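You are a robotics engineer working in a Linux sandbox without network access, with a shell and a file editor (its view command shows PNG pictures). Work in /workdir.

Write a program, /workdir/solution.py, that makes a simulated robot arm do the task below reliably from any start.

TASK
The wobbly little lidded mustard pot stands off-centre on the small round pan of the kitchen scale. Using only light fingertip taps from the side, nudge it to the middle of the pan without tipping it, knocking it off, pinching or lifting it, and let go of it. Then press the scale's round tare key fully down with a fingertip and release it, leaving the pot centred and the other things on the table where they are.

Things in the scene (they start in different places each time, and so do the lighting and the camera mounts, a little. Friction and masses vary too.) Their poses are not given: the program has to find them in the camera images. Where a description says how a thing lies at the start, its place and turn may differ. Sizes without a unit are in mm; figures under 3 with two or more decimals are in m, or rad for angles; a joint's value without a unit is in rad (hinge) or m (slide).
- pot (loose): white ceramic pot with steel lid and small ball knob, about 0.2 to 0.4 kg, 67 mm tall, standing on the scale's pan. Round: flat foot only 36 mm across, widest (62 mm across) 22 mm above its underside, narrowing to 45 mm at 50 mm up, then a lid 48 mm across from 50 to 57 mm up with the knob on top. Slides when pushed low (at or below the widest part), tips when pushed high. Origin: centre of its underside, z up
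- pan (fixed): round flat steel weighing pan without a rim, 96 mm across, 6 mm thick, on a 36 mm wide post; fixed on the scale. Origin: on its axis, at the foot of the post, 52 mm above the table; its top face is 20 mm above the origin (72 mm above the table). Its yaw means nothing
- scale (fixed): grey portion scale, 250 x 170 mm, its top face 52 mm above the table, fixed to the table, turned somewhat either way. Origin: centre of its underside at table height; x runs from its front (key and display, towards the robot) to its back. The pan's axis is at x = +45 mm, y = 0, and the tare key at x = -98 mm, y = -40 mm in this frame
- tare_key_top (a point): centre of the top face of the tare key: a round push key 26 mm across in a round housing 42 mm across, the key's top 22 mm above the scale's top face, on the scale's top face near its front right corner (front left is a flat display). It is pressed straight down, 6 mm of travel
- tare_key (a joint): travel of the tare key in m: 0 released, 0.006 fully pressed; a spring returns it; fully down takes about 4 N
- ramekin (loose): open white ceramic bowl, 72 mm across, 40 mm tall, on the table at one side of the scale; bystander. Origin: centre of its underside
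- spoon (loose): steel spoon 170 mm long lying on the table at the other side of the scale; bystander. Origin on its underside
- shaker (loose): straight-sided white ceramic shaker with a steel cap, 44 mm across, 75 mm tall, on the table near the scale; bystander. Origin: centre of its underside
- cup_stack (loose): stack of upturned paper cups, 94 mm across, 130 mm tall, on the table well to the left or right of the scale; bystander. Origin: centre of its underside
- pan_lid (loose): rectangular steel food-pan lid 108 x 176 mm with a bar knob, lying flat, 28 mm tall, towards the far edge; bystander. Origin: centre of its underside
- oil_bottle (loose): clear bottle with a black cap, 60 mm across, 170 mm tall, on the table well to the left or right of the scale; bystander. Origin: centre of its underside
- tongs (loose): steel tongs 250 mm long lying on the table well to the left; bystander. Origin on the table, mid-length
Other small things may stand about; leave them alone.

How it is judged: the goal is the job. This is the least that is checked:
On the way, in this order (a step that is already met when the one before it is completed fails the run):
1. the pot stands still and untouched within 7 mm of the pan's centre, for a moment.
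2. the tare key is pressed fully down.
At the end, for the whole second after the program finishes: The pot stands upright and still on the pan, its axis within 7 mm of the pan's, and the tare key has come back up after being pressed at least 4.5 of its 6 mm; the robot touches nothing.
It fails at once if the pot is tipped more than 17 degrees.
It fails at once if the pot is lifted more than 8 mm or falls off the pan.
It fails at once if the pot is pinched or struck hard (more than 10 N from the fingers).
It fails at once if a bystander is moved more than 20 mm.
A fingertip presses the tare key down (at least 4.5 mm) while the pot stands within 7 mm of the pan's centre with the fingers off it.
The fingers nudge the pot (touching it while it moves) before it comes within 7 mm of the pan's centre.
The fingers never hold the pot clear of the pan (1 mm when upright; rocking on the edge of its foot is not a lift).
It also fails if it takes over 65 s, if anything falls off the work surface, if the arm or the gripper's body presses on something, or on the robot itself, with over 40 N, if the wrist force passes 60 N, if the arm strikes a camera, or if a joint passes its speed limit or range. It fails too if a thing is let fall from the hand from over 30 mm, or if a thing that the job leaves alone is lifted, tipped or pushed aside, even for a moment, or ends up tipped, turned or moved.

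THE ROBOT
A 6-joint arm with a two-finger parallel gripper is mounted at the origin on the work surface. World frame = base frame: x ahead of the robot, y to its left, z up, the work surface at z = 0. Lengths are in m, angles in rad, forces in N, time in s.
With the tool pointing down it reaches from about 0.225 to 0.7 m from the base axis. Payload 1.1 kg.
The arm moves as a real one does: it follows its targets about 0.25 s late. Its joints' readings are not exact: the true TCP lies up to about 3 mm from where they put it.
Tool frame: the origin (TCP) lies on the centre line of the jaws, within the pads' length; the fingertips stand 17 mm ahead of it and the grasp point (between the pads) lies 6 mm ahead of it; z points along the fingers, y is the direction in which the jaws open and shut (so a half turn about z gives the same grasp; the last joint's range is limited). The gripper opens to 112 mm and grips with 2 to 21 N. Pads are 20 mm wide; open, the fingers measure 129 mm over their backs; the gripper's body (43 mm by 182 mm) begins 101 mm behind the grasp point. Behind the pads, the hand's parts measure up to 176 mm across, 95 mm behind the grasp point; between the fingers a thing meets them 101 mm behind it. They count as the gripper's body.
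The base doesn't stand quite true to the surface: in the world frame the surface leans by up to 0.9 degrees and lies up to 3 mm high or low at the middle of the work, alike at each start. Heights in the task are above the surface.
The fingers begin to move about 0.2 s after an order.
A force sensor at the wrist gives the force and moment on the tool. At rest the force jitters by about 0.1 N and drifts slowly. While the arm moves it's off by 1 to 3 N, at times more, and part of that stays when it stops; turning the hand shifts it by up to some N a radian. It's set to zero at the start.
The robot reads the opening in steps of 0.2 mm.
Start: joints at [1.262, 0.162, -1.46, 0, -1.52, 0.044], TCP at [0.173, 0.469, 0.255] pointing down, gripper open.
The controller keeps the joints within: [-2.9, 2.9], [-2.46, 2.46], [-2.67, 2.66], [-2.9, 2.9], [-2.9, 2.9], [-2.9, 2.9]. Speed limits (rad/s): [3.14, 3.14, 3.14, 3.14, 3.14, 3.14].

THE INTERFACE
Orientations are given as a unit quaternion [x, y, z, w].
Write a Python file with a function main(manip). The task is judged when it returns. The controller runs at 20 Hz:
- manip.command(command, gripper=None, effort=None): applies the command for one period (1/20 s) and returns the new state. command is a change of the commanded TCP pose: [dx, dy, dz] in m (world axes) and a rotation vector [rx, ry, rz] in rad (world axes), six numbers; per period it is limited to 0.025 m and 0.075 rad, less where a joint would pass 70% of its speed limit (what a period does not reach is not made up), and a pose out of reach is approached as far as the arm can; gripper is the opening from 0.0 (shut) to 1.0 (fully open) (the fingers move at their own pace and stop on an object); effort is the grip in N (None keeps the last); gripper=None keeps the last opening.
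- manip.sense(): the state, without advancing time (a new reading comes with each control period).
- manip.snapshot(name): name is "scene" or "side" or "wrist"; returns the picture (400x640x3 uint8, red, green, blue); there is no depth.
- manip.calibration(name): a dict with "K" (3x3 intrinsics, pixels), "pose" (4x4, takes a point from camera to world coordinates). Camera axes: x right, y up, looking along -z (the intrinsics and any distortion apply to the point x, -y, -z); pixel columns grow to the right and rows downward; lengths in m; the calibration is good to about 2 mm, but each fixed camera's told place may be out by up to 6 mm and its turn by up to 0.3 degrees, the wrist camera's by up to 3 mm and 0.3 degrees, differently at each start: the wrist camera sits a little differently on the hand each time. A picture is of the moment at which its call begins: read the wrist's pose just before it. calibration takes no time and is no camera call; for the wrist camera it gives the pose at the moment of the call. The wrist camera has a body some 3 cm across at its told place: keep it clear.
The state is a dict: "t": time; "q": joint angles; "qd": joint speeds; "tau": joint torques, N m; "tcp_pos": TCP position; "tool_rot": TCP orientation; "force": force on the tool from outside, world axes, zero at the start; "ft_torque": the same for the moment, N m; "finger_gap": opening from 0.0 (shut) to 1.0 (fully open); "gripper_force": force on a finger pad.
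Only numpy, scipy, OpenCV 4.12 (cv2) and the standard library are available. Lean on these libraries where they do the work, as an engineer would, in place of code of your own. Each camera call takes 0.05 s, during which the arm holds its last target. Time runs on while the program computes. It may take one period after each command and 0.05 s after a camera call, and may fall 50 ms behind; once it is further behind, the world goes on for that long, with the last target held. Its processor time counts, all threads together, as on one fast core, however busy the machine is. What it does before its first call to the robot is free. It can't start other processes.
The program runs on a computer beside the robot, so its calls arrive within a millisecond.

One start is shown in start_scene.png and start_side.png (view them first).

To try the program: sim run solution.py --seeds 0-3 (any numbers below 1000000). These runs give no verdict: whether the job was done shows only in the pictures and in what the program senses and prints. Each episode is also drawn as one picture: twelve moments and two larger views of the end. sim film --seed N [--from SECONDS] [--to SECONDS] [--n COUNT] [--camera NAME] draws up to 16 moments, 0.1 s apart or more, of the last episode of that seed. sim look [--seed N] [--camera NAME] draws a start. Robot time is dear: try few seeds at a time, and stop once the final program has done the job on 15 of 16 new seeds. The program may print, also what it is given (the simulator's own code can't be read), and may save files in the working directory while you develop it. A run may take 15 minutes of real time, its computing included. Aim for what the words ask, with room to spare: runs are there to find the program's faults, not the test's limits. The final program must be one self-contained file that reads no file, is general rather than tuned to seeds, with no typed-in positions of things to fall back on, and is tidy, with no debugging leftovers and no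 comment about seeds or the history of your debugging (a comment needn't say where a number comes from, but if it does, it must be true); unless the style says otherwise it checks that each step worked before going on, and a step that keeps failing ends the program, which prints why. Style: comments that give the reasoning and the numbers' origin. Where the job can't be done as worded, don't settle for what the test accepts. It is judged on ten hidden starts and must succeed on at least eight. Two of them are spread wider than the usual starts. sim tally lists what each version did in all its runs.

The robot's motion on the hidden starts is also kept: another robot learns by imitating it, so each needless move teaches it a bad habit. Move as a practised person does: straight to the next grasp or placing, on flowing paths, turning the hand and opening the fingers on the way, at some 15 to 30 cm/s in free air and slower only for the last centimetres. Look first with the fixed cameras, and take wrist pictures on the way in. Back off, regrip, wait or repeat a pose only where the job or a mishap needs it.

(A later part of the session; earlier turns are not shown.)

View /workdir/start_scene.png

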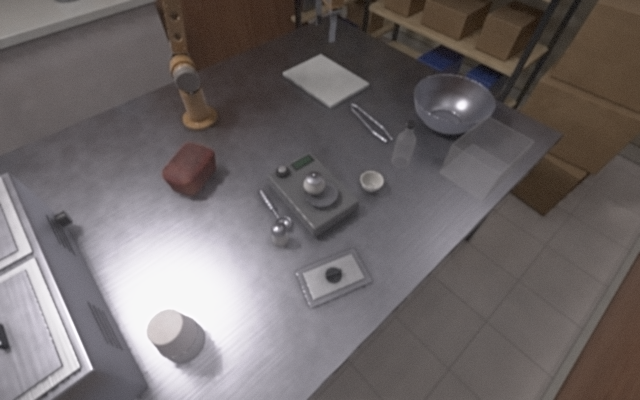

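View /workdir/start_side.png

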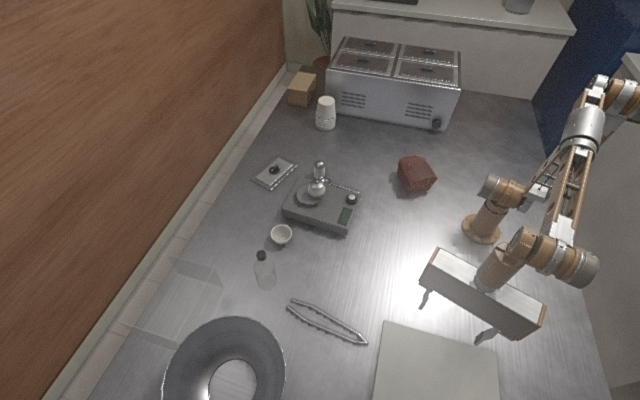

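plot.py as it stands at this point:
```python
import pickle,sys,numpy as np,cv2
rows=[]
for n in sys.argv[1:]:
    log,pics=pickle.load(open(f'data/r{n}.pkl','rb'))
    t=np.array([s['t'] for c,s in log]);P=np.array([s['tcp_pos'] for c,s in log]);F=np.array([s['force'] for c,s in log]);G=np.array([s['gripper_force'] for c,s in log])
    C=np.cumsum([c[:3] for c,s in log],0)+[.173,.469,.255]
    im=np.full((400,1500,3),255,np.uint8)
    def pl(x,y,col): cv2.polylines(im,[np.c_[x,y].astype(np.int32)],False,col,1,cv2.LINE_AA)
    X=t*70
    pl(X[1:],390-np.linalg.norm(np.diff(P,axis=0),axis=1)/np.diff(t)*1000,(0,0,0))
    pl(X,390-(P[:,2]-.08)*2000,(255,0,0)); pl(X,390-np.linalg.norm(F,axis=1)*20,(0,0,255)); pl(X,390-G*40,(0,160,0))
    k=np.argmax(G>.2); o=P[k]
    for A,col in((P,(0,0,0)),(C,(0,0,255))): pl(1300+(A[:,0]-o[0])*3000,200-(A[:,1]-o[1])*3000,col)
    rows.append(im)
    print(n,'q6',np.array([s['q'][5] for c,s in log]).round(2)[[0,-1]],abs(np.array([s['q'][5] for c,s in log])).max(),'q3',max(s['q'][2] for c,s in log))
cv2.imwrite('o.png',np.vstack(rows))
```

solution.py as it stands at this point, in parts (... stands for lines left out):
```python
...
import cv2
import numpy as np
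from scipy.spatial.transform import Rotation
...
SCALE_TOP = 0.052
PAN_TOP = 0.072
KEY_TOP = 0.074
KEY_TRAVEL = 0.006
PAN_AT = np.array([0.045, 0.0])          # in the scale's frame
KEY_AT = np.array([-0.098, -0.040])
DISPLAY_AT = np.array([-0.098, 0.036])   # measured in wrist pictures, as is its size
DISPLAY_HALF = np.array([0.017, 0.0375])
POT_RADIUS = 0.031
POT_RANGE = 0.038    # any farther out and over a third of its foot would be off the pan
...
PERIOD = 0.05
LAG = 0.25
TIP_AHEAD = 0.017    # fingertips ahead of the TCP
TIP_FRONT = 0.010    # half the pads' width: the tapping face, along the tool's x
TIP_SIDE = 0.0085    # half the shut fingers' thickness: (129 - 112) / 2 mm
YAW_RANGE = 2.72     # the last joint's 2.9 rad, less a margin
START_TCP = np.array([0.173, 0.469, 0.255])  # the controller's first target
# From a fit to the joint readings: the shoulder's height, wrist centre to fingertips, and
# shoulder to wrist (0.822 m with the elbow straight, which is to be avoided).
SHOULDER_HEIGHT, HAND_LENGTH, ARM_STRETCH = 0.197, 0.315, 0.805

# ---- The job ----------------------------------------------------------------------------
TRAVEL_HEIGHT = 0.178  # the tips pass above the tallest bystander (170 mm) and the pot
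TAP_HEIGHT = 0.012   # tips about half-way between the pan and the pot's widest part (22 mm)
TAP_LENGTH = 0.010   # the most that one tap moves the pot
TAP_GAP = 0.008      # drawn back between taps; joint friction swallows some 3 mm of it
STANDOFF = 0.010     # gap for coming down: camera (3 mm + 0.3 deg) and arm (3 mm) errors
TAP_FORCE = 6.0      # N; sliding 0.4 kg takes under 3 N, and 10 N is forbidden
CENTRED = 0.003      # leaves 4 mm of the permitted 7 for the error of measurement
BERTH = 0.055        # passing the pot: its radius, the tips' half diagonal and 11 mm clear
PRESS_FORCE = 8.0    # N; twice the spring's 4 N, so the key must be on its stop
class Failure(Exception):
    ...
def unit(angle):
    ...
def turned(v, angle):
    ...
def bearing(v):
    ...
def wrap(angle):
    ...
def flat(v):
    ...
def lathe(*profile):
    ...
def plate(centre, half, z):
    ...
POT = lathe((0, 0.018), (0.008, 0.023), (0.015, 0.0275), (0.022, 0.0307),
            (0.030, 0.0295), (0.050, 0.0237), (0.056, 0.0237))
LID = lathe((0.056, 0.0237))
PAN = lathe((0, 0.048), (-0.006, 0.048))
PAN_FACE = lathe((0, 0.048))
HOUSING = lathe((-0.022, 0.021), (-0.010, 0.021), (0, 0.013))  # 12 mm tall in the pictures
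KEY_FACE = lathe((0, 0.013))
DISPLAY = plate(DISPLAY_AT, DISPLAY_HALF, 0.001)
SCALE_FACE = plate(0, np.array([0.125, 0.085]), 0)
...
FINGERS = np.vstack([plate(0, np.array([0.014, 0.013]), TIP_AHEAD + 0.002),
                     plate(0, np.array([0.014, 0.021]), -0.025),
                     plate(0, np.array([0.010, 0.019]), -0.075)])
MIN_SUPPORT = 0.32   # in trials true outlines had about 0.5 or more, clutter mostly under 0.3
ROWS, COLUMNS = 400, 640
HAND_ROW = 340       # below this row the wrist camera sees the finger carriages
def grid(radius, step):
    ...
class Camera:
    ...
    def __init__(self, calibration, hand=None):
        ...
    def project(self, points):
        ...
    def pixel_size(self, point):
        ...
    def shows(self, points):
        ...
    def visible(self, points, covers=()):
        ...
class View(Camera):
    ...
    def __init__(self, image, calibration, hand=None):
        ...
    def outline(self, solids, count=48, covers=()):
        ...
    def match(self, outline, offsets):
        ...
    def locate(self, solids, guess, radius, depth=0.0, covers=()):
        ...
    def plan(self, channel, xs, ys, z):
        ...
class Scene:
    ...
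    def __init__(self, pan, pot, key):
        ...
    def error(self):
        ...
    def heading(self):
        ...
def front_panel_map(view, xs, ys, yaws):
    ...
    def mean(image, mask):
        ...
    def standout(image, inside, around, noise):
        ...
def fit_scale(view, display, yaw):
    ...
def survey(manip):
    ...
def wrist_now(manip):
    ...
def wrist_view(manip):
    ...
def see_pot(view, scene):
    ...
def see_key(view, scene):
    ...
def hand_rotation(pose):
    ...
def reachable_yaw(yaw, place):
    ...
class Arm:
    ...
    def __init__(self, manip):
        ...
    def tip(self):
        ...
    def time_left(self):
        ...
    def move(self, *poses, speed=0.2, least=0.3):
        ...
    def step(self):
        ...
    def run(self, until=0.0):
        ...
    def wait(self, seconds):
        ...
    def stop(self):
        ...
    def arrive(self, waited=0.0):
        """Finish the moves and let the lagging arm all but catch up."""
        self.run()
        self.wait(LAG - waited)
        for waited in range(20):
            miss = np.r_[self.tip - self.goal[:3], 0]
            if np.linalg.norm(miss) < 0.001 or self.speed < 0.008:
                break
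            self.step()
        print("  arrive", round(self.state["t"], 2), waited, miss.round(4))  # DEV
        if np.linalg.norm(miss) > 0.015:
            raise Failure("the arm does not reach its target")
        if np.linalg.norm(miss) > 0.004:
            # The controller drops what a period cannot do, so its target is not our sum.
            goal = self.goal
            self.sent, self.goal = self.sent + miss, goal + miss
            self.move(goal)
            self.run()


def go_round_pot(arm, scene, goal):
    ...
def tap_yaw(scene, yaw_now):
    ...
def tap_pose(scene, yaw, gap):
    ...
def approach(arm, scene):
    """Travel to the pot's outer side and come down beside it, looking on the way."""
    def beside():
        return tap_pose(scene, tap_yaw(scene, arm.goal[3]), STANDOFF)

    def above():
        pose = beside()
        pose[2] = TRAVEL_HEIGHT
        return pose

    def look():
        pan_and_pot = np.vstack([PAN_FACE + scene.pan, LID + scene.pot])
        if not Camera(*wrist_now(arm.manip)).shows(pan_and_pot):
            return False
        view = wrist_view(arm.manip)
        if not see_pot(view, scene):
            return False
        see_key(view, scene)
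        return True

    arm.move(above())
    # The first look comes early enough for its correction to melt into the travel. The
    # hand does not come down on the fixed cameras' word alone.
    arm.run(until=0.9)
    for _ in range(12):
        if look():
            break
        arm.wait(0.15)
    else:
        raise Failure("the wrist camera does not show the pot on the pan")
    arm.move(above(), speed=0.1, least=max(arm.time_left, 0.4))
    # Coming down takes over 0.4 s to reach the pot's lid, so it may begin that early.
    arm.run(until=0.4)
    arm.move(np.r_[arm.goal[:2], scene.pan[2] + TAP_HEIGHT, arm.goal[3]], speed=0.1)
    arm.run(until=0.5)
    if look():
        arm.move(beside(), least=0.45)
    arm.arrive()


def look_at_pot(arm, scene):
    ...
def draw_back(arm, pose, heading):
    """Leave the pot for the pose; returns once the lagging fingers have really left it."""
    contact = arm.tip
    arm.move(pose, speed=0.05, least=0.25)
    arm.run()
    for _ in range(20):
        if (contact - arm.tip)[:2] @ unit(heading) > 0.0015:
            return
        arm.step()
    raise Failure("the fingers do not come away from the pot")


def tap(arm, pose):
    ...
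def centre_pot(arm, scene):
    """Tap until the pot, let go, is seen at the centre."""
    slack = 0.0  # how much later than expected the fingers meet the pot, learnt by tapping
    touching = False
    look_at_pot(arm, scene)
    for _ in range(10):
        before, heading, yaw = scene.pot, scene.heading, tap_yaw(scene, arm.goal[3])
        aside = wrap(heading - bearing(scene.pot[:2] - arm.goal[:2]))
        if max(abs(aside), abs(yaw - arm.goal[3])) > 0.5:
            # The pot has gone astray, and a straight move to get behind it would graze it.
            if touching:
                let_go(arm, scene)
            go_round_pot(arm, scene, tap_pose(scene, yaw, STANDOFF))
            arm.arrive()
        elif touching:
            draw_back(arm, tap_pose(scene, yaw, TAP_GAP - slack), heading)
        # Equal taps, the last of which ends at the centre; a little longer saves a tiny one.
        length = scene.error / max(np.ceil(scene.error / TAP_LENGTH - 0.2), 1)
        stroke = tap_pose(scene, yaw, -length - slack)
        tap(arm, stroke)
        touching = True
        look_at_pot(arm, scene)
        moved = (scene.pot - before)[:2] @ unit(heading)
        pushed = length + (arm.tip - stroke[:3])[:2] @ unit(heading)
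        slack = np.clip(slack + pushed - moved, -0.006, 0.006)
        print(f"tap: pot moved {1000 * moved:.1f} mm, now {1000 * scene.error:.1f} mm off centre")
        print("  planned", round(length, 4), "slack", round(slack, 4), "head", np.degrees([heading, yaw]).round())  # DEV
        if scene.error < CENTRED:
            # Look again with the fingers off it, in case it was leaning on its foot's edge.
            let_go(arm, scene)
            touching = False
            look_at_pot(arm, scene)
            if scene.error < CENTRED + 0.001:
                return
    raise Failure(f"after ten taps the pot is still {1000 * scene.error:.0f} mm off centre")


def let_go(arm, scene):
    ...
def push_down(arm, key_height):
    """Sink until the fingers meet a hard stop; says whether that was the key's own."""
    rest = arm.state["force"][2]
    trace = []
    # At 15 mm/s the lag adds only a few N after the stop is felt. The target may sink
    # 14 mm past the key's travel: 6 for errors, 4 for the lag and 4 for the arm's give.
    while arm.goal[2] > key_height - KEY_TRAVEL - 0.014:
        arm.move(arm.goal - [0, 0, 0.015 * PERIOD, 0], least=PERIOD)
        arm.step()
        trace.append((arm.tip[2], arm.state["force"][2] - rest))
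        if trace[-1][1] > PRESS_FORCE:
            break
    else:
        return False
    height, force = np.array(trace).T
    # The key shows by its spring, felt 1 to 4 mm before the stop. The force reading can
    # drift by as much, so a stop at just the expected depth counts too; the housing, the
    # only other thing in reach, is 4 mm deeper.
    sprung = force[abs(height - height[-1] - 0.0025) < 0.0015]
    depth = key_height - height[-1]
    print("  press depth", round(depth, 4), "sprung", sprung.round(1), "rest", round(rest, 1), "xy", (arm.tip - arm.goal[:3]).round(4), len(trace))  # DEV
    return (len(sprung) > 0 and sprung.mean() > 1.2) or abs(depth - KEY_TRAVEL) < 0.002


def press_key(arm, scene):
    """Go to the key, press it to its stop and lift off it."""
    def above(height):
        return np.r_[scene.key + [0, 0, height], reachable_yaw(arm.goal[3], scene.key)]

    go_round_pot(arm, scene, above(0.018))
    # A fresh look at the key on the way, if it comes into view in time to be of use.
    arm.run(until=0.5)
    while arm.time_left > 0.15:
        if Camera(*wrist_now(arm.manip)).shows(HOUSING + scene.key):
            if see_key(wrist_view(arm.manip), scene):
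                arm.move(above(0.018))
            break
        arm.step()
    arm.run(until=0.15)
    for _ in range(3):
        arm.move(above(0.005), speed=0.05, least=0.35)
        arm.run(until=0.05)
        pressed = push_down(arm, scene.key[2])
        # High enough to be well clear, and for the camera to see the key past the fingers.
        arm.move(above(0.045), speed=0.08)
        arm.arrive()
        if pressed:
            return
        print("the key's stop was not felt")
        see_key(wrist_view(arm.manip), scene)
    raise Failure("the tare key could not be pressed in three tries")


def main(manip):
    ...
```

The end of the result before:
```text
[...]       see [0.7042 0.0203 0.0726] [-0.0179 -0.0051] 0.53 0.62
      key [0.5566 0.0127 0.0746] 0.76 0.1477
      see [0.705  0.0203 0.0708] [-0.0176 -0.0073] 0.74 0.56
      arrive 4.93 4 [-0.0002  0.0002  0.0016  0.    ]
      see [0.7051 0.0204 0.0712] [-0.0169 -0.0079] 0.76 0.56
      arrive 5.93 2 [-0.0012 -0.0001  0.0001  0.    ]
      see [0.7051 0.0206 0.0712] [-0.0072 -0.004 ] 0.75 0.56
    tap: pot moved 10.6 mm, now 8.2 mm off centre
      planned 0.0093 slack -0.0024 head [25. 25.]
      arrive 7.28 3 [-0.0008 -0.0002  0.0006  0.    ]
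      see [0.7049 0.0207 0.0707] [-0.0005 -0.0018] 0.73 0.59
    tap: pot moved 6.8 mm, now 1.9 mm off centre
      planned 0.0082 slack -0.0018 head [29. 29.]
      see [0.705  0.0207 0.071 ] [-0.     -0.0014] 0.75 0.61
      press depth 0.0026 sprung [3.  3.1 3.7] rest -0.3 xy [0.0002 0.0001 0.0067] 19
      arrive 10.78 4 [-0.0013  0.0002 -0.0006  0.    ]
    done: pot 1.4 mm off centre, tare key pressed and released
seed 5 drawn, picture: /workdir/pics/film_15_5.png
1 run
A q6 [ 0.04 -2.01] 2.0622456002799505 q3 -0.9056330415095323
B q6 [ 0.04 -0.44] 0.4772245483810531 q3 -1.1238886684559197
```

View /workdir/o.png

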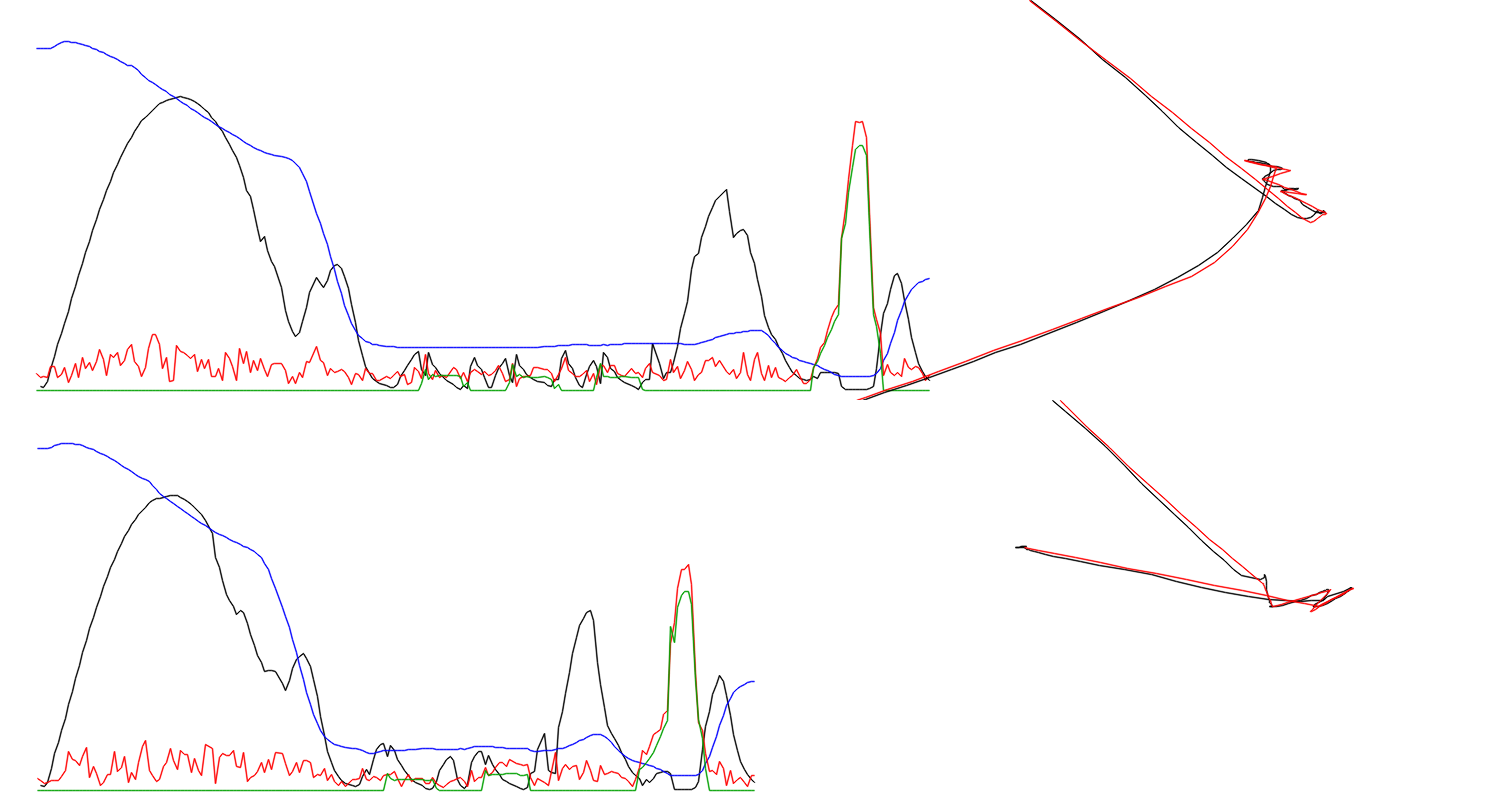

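```bash
cd /workdir; python3 - <<'E'
s=open('solution.py').read()
s=s.replace('''trace.append((arm.tip[2], arm.state["force"][2] - rest))''','''trace.append((arm.tip[2], arm.state["force"][2] - rest, arm.state["gripper_force"]))''')
a=s.index("    height, force = np.array(trace).T");b=s.index("def press_key")
s=s[:a]+'''    # Only the key gives way before it stops. Either sensor may show that: the pads by
    # touching over most of its travel, the wrist by its spring 1 to 4 mm above the stop.
    height, force, pad_force = np.array(trace).T
    height -= height[-1]
    travel = height[pad_force > 0.1].max(initial=0)
    spring = force[abs(height - 0.0025) < 0.0015]
    print(f"key: stop felt after {1000 * travel:.1f} mm in touch")
    print("  press depth", round(key_height - arm.tip[2], 4), "spring", spring.round(1), "rest", round(rest, 1), len(trace))  # DEV
    return travel > 0.0045 or (len(spring) > 0 and spring.mean() > 1.5)


'''+s[b:]
s=s.replace("arm.run(until=0.9)","arm.run(until=0.65)").replace("above(0.005)","above(0.006)")
open('solution.py','w').write(s)
E
(cat solution.py; cat <<'E'
_tap=tap; _n=[0]
def tap(arm,pose):
    _n[0]+=1
    if _n[0]==2: pose=pose+np.r_[0.008*unit(pose[3]),0,0]
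    _tap(arm,pose)
E
cat tail.py) > stress.py; sim run stress.py --seeds 5; mv data/run_*.pkl data/rB.pkl; python3 plot.py B
```

View /workdir/o.png

```text
seed 5: ran (19.93 s, 0.38 s of it while the program computed)
  peaks (forces smoothed over 0.04 s; joint_speed as a share of its limit): {'wrist_N': 13.29, 'joint_speed': 0.44}
  printed:
      score 4.92 2.11
      survey [0.7029 0.0202 0.072 ] [-0.018 -0.008  0.   ] [0.5548 0.0095 0.074 ]
      see [0.7067 0.0191 0.0663] [-0.0179 -0.0073] 0.72 0.57
      key [0.5554 0.0102 0.0683] 0.75 0.1516
      see [0.7052 0.0205 0.0707] [-0.0175 -0.0078] 0.73 0.59
      arrive 4.98 4 [-0.0004  0.0001  0.0014  0.    ]
      see [0.7051 0.0205 0.0716] [-0.017  -0.0082] 0.75 0.55
      arrive 5.98 2 [-0.0011 -0.0001  0.0001  0.    ]
      see [0.7051 0.0206 0.0711] [-0.0072 -0.0045] 0.75 0.57
    tap: pot moved 10.5 mm, now 8.5 mm off centre
      planned 0.0094 slack -0.0021 head [26. 26.]
      arrive 7.53 2 [-0.0008 -0.0016  0.0006  0.    ]
      see [0.7049 0.0209 0.0709] [0.006  0.0024] 0.71 0.61
    tap: pot moved 14.9 mm, now 6.5 mm off centre
      planned 0.0085 slack -0.002 head [32. 32.]
      arrive 11.98 2 [-0.0004 -0.0007  0.0003  0.    ]
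      arrive 12.73 1 [0.0018 0.0012 0.0007 0.    ]
      see [0.7006 0.0189 0.0709] [0.0055 0.0033] 0.7 0.59
    tap: pot moved 4.9 mm, now 6.5 mm off centre
      planned 0.0065 slack -0.0025 head [-158. -154.]
      arrive 14.08 3 [0.0003 0.0008 0.0002 0.    ]
      see [0.7006 0.0187 0.0706] [0.001  0.0006] 0.72 0.64
    tap: pot moved 5.4 mm, now 1.1 mm off centre
      planned 0.0065 slack -0.0021 head [-149. -149.]
      see [0.7006 0.0187 0.0706] [0.0001 0.0001] 0.72 0.58
      key [0.5524 0.0098 0.0726] 0.55 0.1486
    key: stop felt after 6.1 mm in touch
      press depth 0.0022 spring [2.5 3.  3.1] rest 0.5 21
      arrive 18.48 3 [-0.0002  0.     -0.001   0.    ]
    done: pot 0.2 mm off centre, tare key pressed and released
seed 5 drawn, picture: /workdir/pics/film_16_5.png
1 run
B q6 [0.04 2.66] 2.774024849715312 q3 -0.5553602229326599
```

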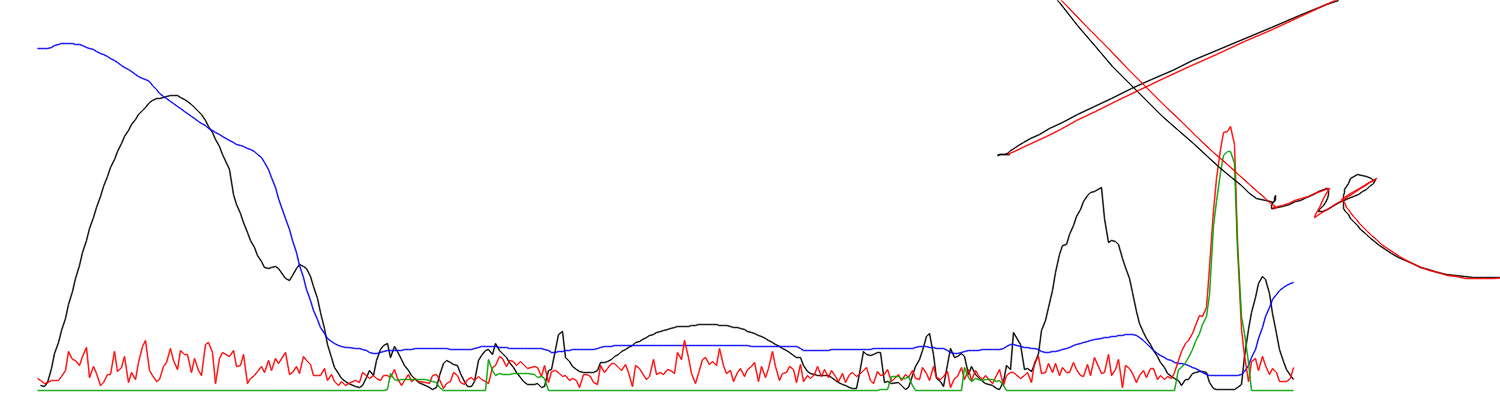

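```bash
cd /workdir; python3 - <<'E'
s=open('solution.py').read()
a=s.index("    for _ in range(10):\n        before");b=s.index("        # Equal taps")
s=s[:a]+'''    for _ in range(8):
        yaw = tap_yaw(scene, arm.goal[3])
        aside = wrap(scene.heading - bearing(scene.pot[:2] - arm.goal[:2]))
        if max(abs(aside), abs(yaw - arm.goal[3])) > 0.5:
            # The pot has gone astray, and a straight move to get behind it would graze it.
            if touching:
                let_go(arm, scene)
            go_round_pot(arm, scene, tap_pose(scene, yaw, STANDOFF))
            arm.arrive()
            look_at_pot(arm, scene)  # the camera's error has turned with the hand
        elif touching:
            draw_back(arm, tap_pose(scene, yaw, TAP_GAP - slack), scene.heading)
        before, heading = scene.pot, scene.heading
'''+s[b:]
s=s.replace("after ten taps","after eight taps").replace("for waited in range(20)","for _ in range(20)").replace("round(self.state[\"t\"], 2), waited,","round(self.state[\"t\"], 2),")
s=s.replace("TAP_LENGTH = 0.010   # the most that one tap moves the pot","TAP_LENGTH = 0.010   # about the most that one tap should move the pot")
s=s.replace('''        for _ in range(20):
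            miss = np.r_''','''        for _ in range(20):  # its last millimetre or two come slowly, and are not awaited
            miss = np.r_''')
open('devsrc.py','w').write(s)
open('solution.py','w').write(''.join(l for l in s.splitlines(True) if '# DEV' not in l))
E
cat solution.py; python3 -m pyflakes solution.py 2>&1 | head; awk 'length>100' solution.py
```

```text
"""Tap the mustard pot to the middle of the scale's pan, then press the tare key.

1. The fixed cameras find the scale and, roughly, the side on which the pot stands.
2. The hand travels to that side, shutting its fingers and turning so that their narrow
   face, and the wrist camera above it, look at the pot. Wrist pictures correct the aim.
3. Short low taps slide the pot inwards. After each, one wrist picture shows pot and pan
   together, so errors of the camera's and the arm's pose cancel out of their distance.
4. The hand goes round the pot to the key and presses until it feels the key's stop.

Lengths are in m. Sizes come from the task's description unless noted.
"""
import cv2
import numpy as np
from scipy.spatial.transform import Rotation

cv2.setNumThreads(1)  # All threads' time is charged, so more of them gain nothing.

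# ---- The things -------------------------------------------------------------------------
SCALE_TOP = 0.052
PAN_TOP = 0.072
KEY_TOP = 0.074
KEY_TRAVEL = 0.006
PAN_AT = np.array([0.045, 0.0])          # in the scale's frame
KEY_AT = np.array([-0.098, -0.040])
DISPLAY_AT = np.array([-0.098, 0.036])   # measured in wrist pictures, as is its size
DISPLAY_HALF = np.array([0.017, 0.0375])
POT_RADIUS = 0.031
POT_RANGE = 0.038    # any farther out and over a third of its foot would be off the pan

# ---- The robot --------------------------------------------------------------------------
PERIOD = 0.05
LAG = 0.25
TIP_AHEAD = 0.017    # fingertips ahead of the TCP
TIP_FRONT = 0.010    # half the pads' width: the tapping face, along the tool's x
TIP_SIDE = 0.0085    # half the shut fingers' thickness: (129 - 112) / 2 mm
YAW_RANGE = 2.72     # the last joint's 2.9 rad, less a margin
START_TCP = np.array([0.173, 0.469, 0.255])  # the controller's first target
# From a fit to the joint readings: the shoulder's height, wrist centre to fingertips, and
# shoulder to wrist (0.822 m with the elbow straight, which is to be avoided).
SHOULDER_HEIGHT, HAND_LENGTH, ARM_STRETCH = 0.197, 0.315, 0.805

# ---- The job ----------------------------------------------------------------------------
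TRAVEL_HEIGHT = 0.178  # the tips pass above the tallest bystander (170 mm) and the pot
TAP_HEIGHT = 0.012   # tips about half-way between the pan and the pot's widest part (22 mm)
TAP_LENGTH = 0.010   # about the most that one tap should move the pot
TAP_GAP = 0.008      # drawn back between taps; joint friction swallows some 3 mm of it
STANDOFF = 0.010     # gap for coming down: camera (3 mm + 0.3 deg) and arm (3 mm) errors
TAP_FORCE = 6.0      # N; sliding 0.4 kg takes under 3 N, and 10 N is forbidden
CENTRED = 0.003      # leaves 4 mm of the permitted 7 for the error of measurement
BERTH = 0.055        # passing the pot: its radius, the tips' half diagonal and 11 mm clear
PRESS_FORCE = 8.0    # N; twice the spring's 4 N, so the key must be on its stop


class Failure(Exception):
    """A step did not work and the job cannot safely go on."""


def unit(angle):
    return np.array([np.cos(angle), np.sin(angle)])


def turned(v, angle):
    return v[0] * unit(angle) + v[1] * unit(angle + np.pi / 2)


def bearing(v):
    return np.arctan2(v[1], v[0])


def wrap(angle):
    return (angle + np.pi) % (2 * np.pi) - np.pi


def flat(v):
    """A horizontal vector as a 3-vector."""
    return np.r_[v[:2], 0.0]


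# ==== Vision =============================================================================
# Grey things on a grey table under changing light: only edges are dependable. Each part is
# a convex cloud of points, whose projected outline is slid over the picture's edges.

def lathe(*profile):
    """Points on a solid of revolution, given as (height, radius) pairs."""
    circle = unit(np.linspace(0, 2 * np.pi, 48, endpoint=False)).T
    return np.vstack([np.c_[r * circle, np.full(len(circle), z)] for z, r in profile])


def plate(centre, half, z):
    return np.c_[centre + half * np.array([[1, 1], [1, -1], [-1, -1], [-1, 1]]), [z] * 4]


# Origins: the pot's underside, and the top faces of the pan, the key and the scale.
# The pot's profile between its given sizes is fitted to wrist pictures.
POT = lathe((0, 0.018), (0.008, 0.023), (0.015, 0.0275), (0.022, 0.0307),
            (0.030, 0.0295), (0.050, 0.0237), (0.056, 0.0237))
LID = lathe((0.056, 0.0237))
PAN = lathe((0, 0.048), (-0.006, 0.048))
PAN_FACE = lathe((0, 0.048))
HOUSING = lathe((-0.022, 0.021), (-0.010, 0.021), (0, 0.013))  # 12 mm tall in the pictures
KEY_FACE = lathe((0, 0.013))
DISPLAY = plate(DISPLAY_AT, DISPLAY_HALF, 0.001)
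SCALE_FACE = plate(0, np.array([0.125, 0.085]), 0)
# What the shut fingers hide, generously, in the tool's frame.
FINGERS = np.vstack([plate(0, np.array([0.014, 0.013]), TIP_AHEAD + 0.002),
                     plate(0, np.array([0.014, 0.021]), -0.025),
                     plate(0, np.array([0.010, 0.019]), -0.075)])
MIN_SUPPORT = 0.32   # in trials true outlines had about 0.5 or more, clutter mostly under 0.3
ROWS, COLUMNS = 400, 640
HAND_ROW = 340       # below this row the wrist camera sees the finger carriages


def grid(radius, step):
    """Horizontal offsets that fill a disc."""
    ticks = step * np.arange(-round(radius / step), round(radius / step) + 1)
    x, y = (a.ravel() for a in np.meshgrid(ticks, ticks))
    return np.c_[x, y, 0 * x][np.hypot(x, y) <= radius + 1e-9]


class Camera:
    """What a camera can see from where it is; hand is the solid that blocks the wrist's."""

    def __init__(self, calibration, hand=None):
        self.eye = calibration["pose"][:3, 3]
        self.matrix = calibration["K"] @ np.diag([1, -1, -1]) @ calibration["pose"][:3, :3].T
        self.focal = calibration["K"][0, 0]
        self.rows = ROWS if hand is None else HAND_ROW
        self.covers = [] if hand is None else [hand]

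    def project(self, points):
        h = (points - self.eye) @ self.matrix.T
        return (h[..., :2] / np.maximum(h[..., 2:], 1e-3)).astype(np.float32)

    def pixel_size(self, point):
        return np.linalg.norm(point - self.eye) / self.focal

    def shows(self, points):
        return self.visible(points).mean() > 0.85

    def visible(self, points, covers=()):
        """Which points are in the picture and clear of the given solids and the hand?"""
        uv = self.project(points)
        seen = (uv > 3).all(1) & (uv < [COLUMNS - 4, self.rows - 4]).all(1)
        for solid in [*covers, *self.covers]:
            hull = cv2.convexHull(self.project(solid))
            seen &= [cv2.pointPolygonTest(hull, p, True) < -1.5 for p in uv.tolist()]
        return seen


class View(Camera):
    """One picture with its camera."""

    def __init__(self, image, calibration, hand=None):
        super().__init__(calibration, hand)
        self.log_image = cv2.LUT(image, np.log(np.arange(256, dtype=np.float32) + 16))
        # Edges of brightness and of hue (the pan can be as bright as the scale below it),
        # from the colour structure tensor. Angles are doubled so that an edge's polarity
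        # does not count, and strength levels off at a few per cent per pixel so that
        # glints cannot outvote a long faint rim.
        mix = np.array([[1 / 3, 1 / 3, 1 / 3], [1, -1, 0], [0.5, 0.5, -1]])
        smooth = cv2.GaussianBlur(cv2.transform(self.log_image, mix), (0, 0), 0.7)
        gx = cv2.Sobel(smooth, -1, 1, 0, scale=1 / 8)
        gy = cv2.Sobel(smooth, -1, 0, 1, scale=1 / 8)
        add = np.ones((1, 3))
        a, b = cv2.transform(gx * gx - gy * gy, add), cv2.transform(2 * gx * gy, add)
        strength = np.sqrt(cv2.magnitude(a, b)) + 1e-6
        weight = 1 / (strength * (strength + 0.03))
        self.edges = cv2.GaussianBlur(cv2.merge([a * weight, b * weight]), (0, 0), 0.6)

    def outline(self, solids, count=48, covers=()):
        """Visible outline points of solids, with their image normals at double angle."""
        points, normals = [], []
        for solid in solids:
            uv = self.project(solid)
            ring = cv2.convexHull(uv, returnPoints=False).ravel()
            ring = np.r_[ring, ring[0]]
            sides = np.diff(uv[ring], axis=0)
            arc = np.r_[0, np.cumsum(np.linalg.norm(sides, axis=1))]
            at = (np.arange(count) + 0.5) / count * arc[-1]
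            points.append(np.array([np.interp(at, arc, c) for c in solid[ring].T]).T)
            normals.append(-unit(2 * bearing(sides[np.searchsorted(arc, at) - 1].T)).T)
        points, normals = np.vstack(points), np.vstack(normals)
        seen = self.visible(points, covers)
        return points[seen], normals[seen]

    def match(self, outline, offsets):
        """Mean edge support (-1 to 1) of an outline at each offset."""
        points, normals = outline
        if len(points) < 24:  # too few to tell an outline from chance
            return np.zeros(len(offsets))
        here = ((points - self.eye) @ self.matrix.T).astype(np.float32)
        shift = (offsets @ self.matrix.T).astype(np.float32)
        u, v, w = (shift[:, None, i] + here[None, :, i] for i in range(3))
        edges = cv2.remap(self.edges, u / w, v / w, cv2.INTER_LINEAR)
        return edges.reshape(len(offsets), -1) @ normals.ravel().astype(np.float32) / len(points)

    def locate(self, solids, guess, radius, depth=0.0, covers=()):
        """Best place for the solids' origin near a guess, and its support.

        With a depth, the origin may also slide so far up or down its line of sight: the
        apparent size then gives its height.
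        """
        pixel = self.pixel_size(guess)
        place = guess
        for reach, step, rise in ((radius, pixel, 0), (2 * pixel, pixel / 2, depth),
                                  (pixel / 2, pixel / 6, depth / 6)):
            offsets = grid(reach, step)
            if rise:
                sight = (self.eye - place) / (self.eye - place)[2]
                offsets = np.vstack([offsets + dz * sight for dz in np.linspace(-rise, rise, 13)])
            support = self.match(self.outline([s + place for s in solids], covers=covers), offsets)
            place = place + offsets[support.argmax()]
        return place, support.max()

    def plan(self, channel, xs, ys, z):
        """A channel of the picture as seen from straight above, on the plane at height z."""
        x, y = np.meshgrid(xs, ys)
        return cv2.remap(channel, self.project(np.dstack([x, y, 0 * x + z])), None,
                         cv2.INTER_LINEAR, borderMode=cv2.BORDER_REPLICATE)


class Scene:
    """Where the pan's top, the pot's underside and the key's top are believed to be."""

    def __init__(self, pan, pot, key):
        self.pan, self.pot, self.key = pan, pot, key
        self.seen_close = False  # has the wrist camera confirmed the pan and the pot?

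    @property
    def error(self):
        return np.linalg.norm(self.pan - self.pot)

    @property
    def heading(self):
        return bearing(self.pan - self.pot)


def front_panel_map(view, xs, ys, yaws):
    """For each yaw and place: how much does it look like the display, with the key beside?"""
    cell = xs[1] - xs[0]
    x, y = np.meshgrid(*[cell * np.arange(-13, 14)] * 2)
    r = np.hypot(x, y)

    def mean(image, mask):
        return cv2.filter2D(image, -1, mask / mask.sum())

    def standout(image, inside, around, noise):
        """Normalised correlation with a patch that is brighter than its surround."""
        both = inside | around
        spread = np.maximum(mean(image * image, both) - mean(image, both) ** 2, 0)
        return 0.5 * (mean(image, inside) - mean(image, around)) / np.sqrt(spread + noise ** 2)

    light = cv2.transform(view.log_image, np.full((1, 3), 1 / 3))
    green = cv2.transform(view.log_image, np.array([[-0.5, 1, -0.5]]))
    # The key is a bright cap in a dark ring; each contrast is capped against glints.
    cap = mean(view.plan(light, xs, ys, KEY_TOP), r < 0.009)
    level = view.plan(light, xs, ys, (KEY_TOP + SCALE_TOP) / 2)
    ring, beyond = mean(level, abs(r - 0.017) < 0.004), mean(level, abs(r - 0.032) < 0.005)
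    key = np.clip(cap - ring, -0.5, 0.5) + np.clip(beyond - ring, -0.5, 0.4)
    key = cv2.dilate(key, np.ones((3, 3)))
    light, green = (view.plan(c, xs, ys, SCALE_TOP) for c in (light, green))
    maps = []
    for yaw in yaws:
        c, s = unit(yaw)
        out = np.maximum(abs(c * x + s * y) - DISPLAY_HALF[0], abs(c * y - s * x) - DISPLAY_HALF[1])
        inside, around = out < -0.002, (out > 0) & (out < 0.009)
        to_key = turned(KEY_AT - DISPLAY_AT, yaw) / cell
        maps.append(standout(green, inside, around, 0.02) - standout(light, inside, around, 0.05)
                    + cv2.warpAffine(key, np.c_[np.eye(2), -to_key], key.shape[::-1]))
    return np.array(maps)


def fit_scale(view, display, yaw):
    """Refine the scale's pose in one fixed view; returns the pan's and the key's places."""
    pan = np.r_[PAN_AT, PAN_TOP - SCALE_TOP]
    key = np.r_[KEY_AT, KEY_TOP - SCALE_TOP]
    parts = [DISPLAY, SCALE_FACE, PAN_FACE + pan, HOUSING + key, KEY_FACE + key]
    offsets = grid(0.016, 0.002)
    fits = []
    for angle in yaw + np.radians(np.arange(-10, 10.1, 1)):
        turn = Rotation.from_euler("z", angle)
        origin = np.r_[display - turned(DISPLAY_AT, angle), SCALE_TOP]
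        support = view.match(view.outline([turn.apply(p) + origin for p in parts], 32), offsets)
        origin += offsets[support.argmax()]
        fits.append((support.max(), turn.apply([pan, key]) + origin))
    return max(fits, key=lambda fit: fit[0])[1]


def survey(manip):
    """A first estimate of everything from the two fixed cameras, good to about 1 cm."""
    shots = [(manip.snapshot(name), manip.calibration(name)) for name in ("scene", "side")]
    views = [View(*shot) for shot in shots]
    # All of the table ahead that the arm can reach, with the scale's front towards it.
    xs, ys = np.arange(0.2, 0.75, 0.004), np.arange(-0.4, 0.4, 0.004)
    yaws = np.radians(np.arange(-70, 71, 10))
    # The cameras' told poses may disagree by some cells, hence the dilation.
    score = sum(np.array([cv2.dilate(m, np.ones((3, 3))) for m in front_panel_map(v, xs, ys, yaws)])
                for v in views)
    k, row, col = np.unravel_index(score.argmax(), score.shape)
    if score.max() < 3.0:  # in trials the scale scored above 4.5, all else below 2.3
        raise Failure("the fixed cameras do not show the scale")
    fits = [fit_scale(v, np.array([xs[col], ys[row]]), yaws[k]) for v in views]
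    # The pot is sought relative to each camera's own pan, which cancels that camera's error.
    offsets = grid(POT_RANGE, 0.002)
    support = sum(v.match(v.outline([POT + pan, LID + pan]), offsets)
                  for v, (pan, _) in zip(views, fits))
    pan, key = np.mean(fits, axis=0)
    return Scene(pan, pan + offsets[support.argmax()], key)


def wrist_now(manip):
    """The wrist camera's calibration, and the fingers before it, at this moment."""
    state = manip.sense()
    hand = Rotation.from_quat(state["tool_rot"]).apply(FINGERS) + state["tcp_pos"]
    return manip.calibration("wrist"), hand


def wrist_view(manip):
    calibration, hand = wrist_now(manip)  # first: a picture is of the moment its call begins
    return View(manip.snapshot("wrist"), calibration, hand)


def see_pot(view, scene):
    """Update the pan and the pot from a wrist view; says whether both were clearly seen."""
    doubt = 0.008 if scene.seen_close else 0.020
    pan, _ = view.locate([PAN, PAN_FACE], scene.pan, doubt, 0.008, [POT + scene.pot])
    pot, _ = view.locate([POT, LID], pan, POT_RANGE)
    pan, pan_support = view.locate([PAN, PAN_FACE], pan, 0.002, 0.004, [POT + pot])
    pot, pot_support = view.locate([POT, LID], np.r_[pot[:2], pan[2]], 0.003)
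    if min(pan_support, pot_support) < MIN_SUPPORT:
        return False
    scene.key = scene.key + (pan - scene.pan)  # they are one rigid body
    scene.pan, scene.pot, scene.seen_close = pan, pot, True
    return True


def see_key(view, scene):
    """Update the key from a wrist view; says whether it was clearly seen."""
    if not view.shows(KEY_FACE + scene.key):
        return False
    key, support = view.locate([HOUSING, KEY_FACE], scene.key, 0.014)
    spacing = np.linalg.norm(key - scene.pan) - np.linalg.norm(KEY_AT - PAN_AT)
    if support < MIN_SUPPORT or abs(spacing) > 0.006:
        return False
    scene.key = key
    return True


# ==== Motion =============================================================================
# A pose is [x, y, z, yaw]: the point between the fingertips, and the way the tapping face
# looks.

def hand_rotation(pose):
    """Fingers down, except that they lean outwards as far as the arm's reach demands."""
    reach = np.sqrt(ARM_STRETCH ** 2 - (pose[2] + HAND_LENGTH - SHOULDER_HEIGHT) ** 2)
    lean = np.arcsin(max(np.hypot(*pose[:2]) - reach, 0) / HAND_LENGTH)
    axis = flat(unit(bearing(pose) - np.pi / 2))
    return Rotation.from_rotvec(lean * axis) * Rotation.from_euler("xz", [np.pi, pose[3]])


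def reachable_yaw(yaw, place):
    return bearing(place) + np.clip(yaw - bearing(place), -YAW_RANGE, YAW_RANGE)


class Arm:
    """Sums smooth moves that may overlap, so corners and corrections need no stop."""

    def __init__(self, manip):
        self.manip = manip
        self.state = manip.sense()
        self.speed = 0.0
        yaw = bearing(Rotation.from_quat(self.state["tool_rot"]).apply([1, 0, 0]))
        self.sent = np.r_[START_TCP - [0, 0, TIP_AHEAD], yaw]
        self.goal = self.sent.copy()
        self.moves = []  # each lists the way still to go at each of its coming periods

    @property
    def tip(self):
        rotation = Rotation.from_quat(self.state["tool_rot"])
        return self.state["tcp_pos"] + rotation.apply([0, 0, TIP_AHEAD])

    @property
    def time_left(self):
        return PERIOD * max(map(len, self.moves), default=0)

    def move(self, *poses, speed=0.2, least=0.3):
        """Start a move through the poses, at a mean speed, lasting at least so long."""
        path = np.vstack([self.goal, *poses])
        legs = np.diff(path, axis=0)
        # The easing peaks at 1.5 times the mean, so 0.9 rad/s stays under the controller's
        # 1.5 rad/s.
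        times = np.maximum(np.linalg.norm(legs[:, :3], axis=1) / speed, abs(legs[:, 3]) / 0.9)
        times = np.r_[0, np.cumsum(times + 1e-9)]
        u = np.linspace(0, 1, 1 + int(np.ceil(max(times[-1], least) / PERIOD)))[1:]
        eased = times[-1] * u * u * (3 - 2 * u)
        self.goal = path[-1]
        self.moves.append(list(self.goal - np.array([np.interp(eased, times, c) for c in path.T]).T))

    def step(self):
        target = self.goal - sum(move.pop(0) for move in self.moves)
        self.moves = [move for move in self.moves if move]
        new, old = hand_rotation(target), hand_rotation(self.sent)
        ahead = [0, 0, TIP_AHEAD]
        shift = target[:3] - self.sent[:3] - new.apply(ahead) + old.apply(ahead)
        tip, time = self.tip, self.state["t"]
        # The fingers are always shut, gently: together they make one blunt fingertip.
        self.state = self.manip.command(np.r_[shift, (new * old.inv()).as_rotvec()],
                                        gripper=0.0, effort=5.0)
        self.speed = np.linalg.norm(self.tip - tip) / (self.state["t"] - time)
        self.sent = target

    def run(self, until=0.0):
        """Go on until only so many seconds of the moves are left."""
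        while self.time_left > until + 1e-6:
            self.step()

    def wait(self, seconds):
        """Let so much time pass, during which the moves go on."""
        for _ in range(round(seconds / PERIOD)):
            self.step()

    def stop(self):
        """Drop the moves and take back the lead that the target has over the arm."""
        self.moves, self.goal = [], self.sent.copy()
        self.move(np.r_[self.tip, self.sent[3]], least=PERIOD)

    def arrive(self, waited=0.0):
        """Finish the moves and let the lagging arm all but catch up."""
        self.run()
        self.wait(LAG - waited)
        for _ in range(20):  # its last millimetre or two come slowly, and are not awaited
            miss = np.r_[self.tip - self.goal[:3], 0]
            if np.linalg.norm(miss) < 0.001 or self.speed < 0.008:
                break
            self.step()
        if np.linalg.norm(miss) > 0.015:
            raise Failure("the arm does not reach its target")
        if np.linalg.norm(miss) > 0.004:
            # The controller drops what a period cannot do, so its target is not our sum.
            goal = self.goal
            self.sent, self.goal = self.sent + miss, goal + miss
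            self.move(goal)
            self.run()


def go_round_pot(arm, scene, goal):
    """Start the shortest move to the goal that gives the pot its berth."""
    start, end = arm.goal[:2] - scene.pot[:2], goal[:2] - scene.pot[:2]
    sweep = wrap(bearing(end) - bearing(start))
    free = np.arccos(min(BERTH / np.linalg.norm(end), 1))  # covered by the last straight
    angles = bearing(start) + np.sign(sweep) * np.arange(0.1, abs(sweep) - free, 0.1)
    path = np.vstack([start, BERTH * unit(angles).T, end])
    share = np.cumsum(np.linalg.norm(np.diff(path, axis=0), axis=1) + 1e-9)
    poses = arm.goal + np.outer(share / share[-1], goal - arm.goal)
    poses[:, :2] = path[1:] + scene.pot[:2]
    arm.move(*poses, speed=0.14, least=0.6)


# ==== The job ============================================================================

def tap_yaw(scene, yaw_now):
    """The hand's yaw for a tap: facing the pan's centre as nearly as the last joint allows.

    It cannot face the robot; there the fingertips' corner does the tapping. The weight
    accepts standing up to about 0.6 rad askew (0.8 once there) to save the long way round.
    """
    wanted = scene.heading + 2 * np.pi * np.array([-1, 0, 1])
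    possible = reachable_yaw(wanted, scene.pan)
    return possible[np.argmin(abs(possible - yaw_now) + 8 * (possible - wanted) ** 2)]


def tap_pose(scene, yaw, gap):
    """The pose with this gap to the pot (negative: pushed so far) on its line to the centre."""
    askew = wrap(scene.heading - yaw)
    touch = turned([TIP_FRONT, TIP_SIDE * np.clip(askew / 0.25, -1, 1)], yaw)
    place = scene.pot[:2] - (POT_RADIUS + gap) * unit(scene.heading) - touch
    return np.r_[place, scene.pan[2] + TAP_HEIGHT, yaw]


def approach(arm, scene):
    """Travel to the pot's outer side and come down beside it, looking on the way."""
    def beside():
        return tap_pose(scene, tap_yaw(scene, arm.goal[3]), STANDOFF)

    def above():
        pose = beside()
        pose[2] = TRAVEL_HEIGHT
        return pose

    def look():
        pan_and_pot = np.vstack([PAN_FACE + scene.pan, LID + scene.pot])
        if not Camera(*wrist_now(arm.manip)).shows(pan_and_pot):
            return False
        view = wrist_view(arm.manip)
        if not see_pot(view, scene):
            return False
        see_key(view, scene)
        return True

    arm.move(above())
    # The first look comes early enough for its correction to melt into the travel. The
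    # hand does not come down on the fixed cameras' word alone.
    arm.run(until=0.65)
    for _ in range(12):
        if look():
            break
        arm.wait(0.15)
    else:
        raise Failure("the wrist camera does not show the pot on the pan")
    arm.move(above(), speed=0.1, least=max(arm.time_left, 0.4))
    # Coming down takes over 0.4 s to reach the pot's lid, so it may begin that early.
    arm.run(until=0.4)
    arm.move(np.r_[arm.goal[:2], scene.pan[2] + TAP_HEIGHT, arm.goal[3]], speed=0.1)
    arm.run(until=0.5)
    if look():
        arm.move(beside(), least=0.45)
    arm.arrive()


def look_at_pot(arm, scene):
    for _ in range(3):
        if see_pot(wrist_view(arm.manip), scene):
            return
        arm.wait(0.3)  # a rocking pot does not fit the upright outline
    raise Failure("the pot is no longer seen standing on the pan")


def draw_back(arm, pose, heading):
    """Leave the pot for the pose; returns once the lagging fingers have really left it."""
    contact = arm.tip
    arm.move(pose, speed=0.05, least=0.25)
    arm.run()
    for _ in range(20):
        if (contact - arm.tip)[:2] @ unit(heading) > 0.0015:
            return
        arm.step()
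    raise Failure("the fingers do not come away from the pot")


def tap(arm, pose):
    """One slow stroke; it is cut short if it meets more than a sliding pot's resistance."""
    rest = arm.state["force"]
    arm.move(pose, speed=0.035, least=0.4)
    for _ in range(round((arm.time_left + LAG) / PERIOD)):
        arm.step()
        if np.linalg.norm(arm.state["force"] - rest) > TAP_FORCE:
            print("tap cut short: too much resistance")
            arm.stop()
            break
    arm.arrive(waited=LAG)


def centre_pot(arm, scene):
    """Tap until the pot, let go, is seen at the centre."""
    slack = 0.0  # how much later than expected the fingers meet the pot, learnt by tapping
    touching = False
    look_at_pot(arm, scene)
    for _ in range(8):
        yaw = tap_yaw(scene, arm.goal[3])
        aside = wrap(scene.heading - bearing(scene.pot[:2] - arm.goal[:2]))
        if max(abs(aside), abs(yaw - arm.goal[3])) > 0.5:
            # The pot has gone astray, and a straight move to get behind it would graze it.
            if touching:
                let_go(arm, scene)
            go_round_pot(arm, scene, tap_pose(scene, yaw, STANDOFF))
            arm.arrive()
            look_at_pot(arm, scene)  # the camera's error has turned with the hand
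        elif touching:
            draw_back(arm, tap_pose(scene, yaw, TAP_GAP - slack), scene.heading)
        before, heading = scene.pot, scene.heading
        # Equal taps, the last of which ends at the centre; a little longer saves a tiny one.
        length = scene.error / max(np.ceil(scene.error / TAP_LENGTH - 0.2), 1)
        stroke = tap_pose(scene, yaw, -length - slack)
        tap(arm, stroke)
        touching = True
        look_at_pot(arm, scene)
        moved = (scene.pot - before)[:2] @ unit(heading)
        pushed = length + (arm.tip - stroke[:3])[:2] @ unit(heading)
        slack = np.clip(slack + pushed - moved, -0.006, 0.006)
        print(f"tap: pot moved {1000 * moved:.1f} mm, now {1000 * scene.error:.1f} mm off centre")
        if scene.error < CENTRED:
            # Look again with the fingers off it, in case it was leaning on its foot's edge.
            let_go(arm, scene)
            touching = False
            look_at_pot(arm, scene)
            if scene.error < CENTRED + 0.001:
                return
    raise Failure(f"after eight taps the pot is still {1000 * scene.error:.0f} mm off centre")


def let_go(arm, scene):
    """Draw the fingers straight back to the pot's berth."""
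    heading = bearing(scene.pot[:2] - arm.goal[:2])
    draw_back(arm, np.r_[scene.pot[:2] - BERTH * unit(heading), arm.goal[2:]], heading)


def push_down(arm, key_height):
    """Sink until the fingers meet a hard stop; says whether that was the key's own."""
    rest = arm.state["force"][2]
    trace = []
    # At 15 mm/s the lag adds only a few N after the stop is felt. The target may sink
    # 14 mm past the key's travel: 6 for errors, 4 for the lag and 4 for the arm's give.
    while arm.goal[2] > key_height - KEY_TRAVEL - 0.014:
        arm.move(arm.goal - [0, 0, 0.015 * PERIOD, 0], least=PERIOD)
        arm.step()
        trace.append((arm.tip[2], arm.state["force"][2] - rest, arm.state["gripper_force"]))
        if trace[-1][1] > PRESS_FORCE:
            break
    else:
        return False
    # Only the key gives way before it stops. Either sensor may show that: the pads by
    # touching over most of its travel, the wrist by its spring 1 to 4 mm above the stop.
    height, force, pad_force = np.array(trace).T
    height -= height[-1]
    travel = height[pad_force > 0.1].max(initial=0)
    spring = force[abs(height - 0.0025) < 0.0015]
    print(f"key: stop felt after {1000 * travel:.1f} mm in touch")
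    return travel > 0.0045 or (len(spring) > 0 and spring.mean() > 1.5)


def press_key(arm, scene):
    """Go to the key, press it to its stop and lift off it."""
    def above(height):
        return np.r_[scene.key + [0, 0, height], reachable_yaw(arm.goal[3], scene.key)]

    go_round_pot(arm, scene, above(0.018))
    # A fresh look at the key on the way, if it comes into view in time to be of use.
    arm.run(until=0.5)
    while arm.time_left > 0.15:
        if Camera(*wrist_now(arm.manip)).shows(HOUSING + scene.key):
            if see_key(wrist_view(arm.manip), scene):
                arm.move(above(0.018))
            break
        arm.step()
    arm.run(until=0.15)
    for _ in range(3):
        arm.move(above(0.006), speed=0.05, least=0.35)
        arm.run(until=0.05)
        pressed = push_down(arm, scene.key[2])
        # High enough to be well clear, and for the camera to see the key past the fingers.
        arm.move(above(0.045), speed=0.08)
        arm.arrive()
        if pressed:
            return
        print("the key's stop was not felt")
        see_key(wrist_view(arm.manip), scene)
    raise Failure("the tare key could not be pressed in three tries")


def main(manip):
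    try:
        scene = survey(manip)
        arm = Arm(manip)
        approach(arm, scene)
        centre_pot(arm, scene)
        press_key(arm, scene)
        print(f"done: pot {1000 * scene.error:.1f} mm off centre, tare key pressed and released")
    except Failure as failure:
        print("giving up:", failure)
        self.moves.append(list(self.goal - np.array([np.interp(eased, times, c) for c in path.T]).T))
```

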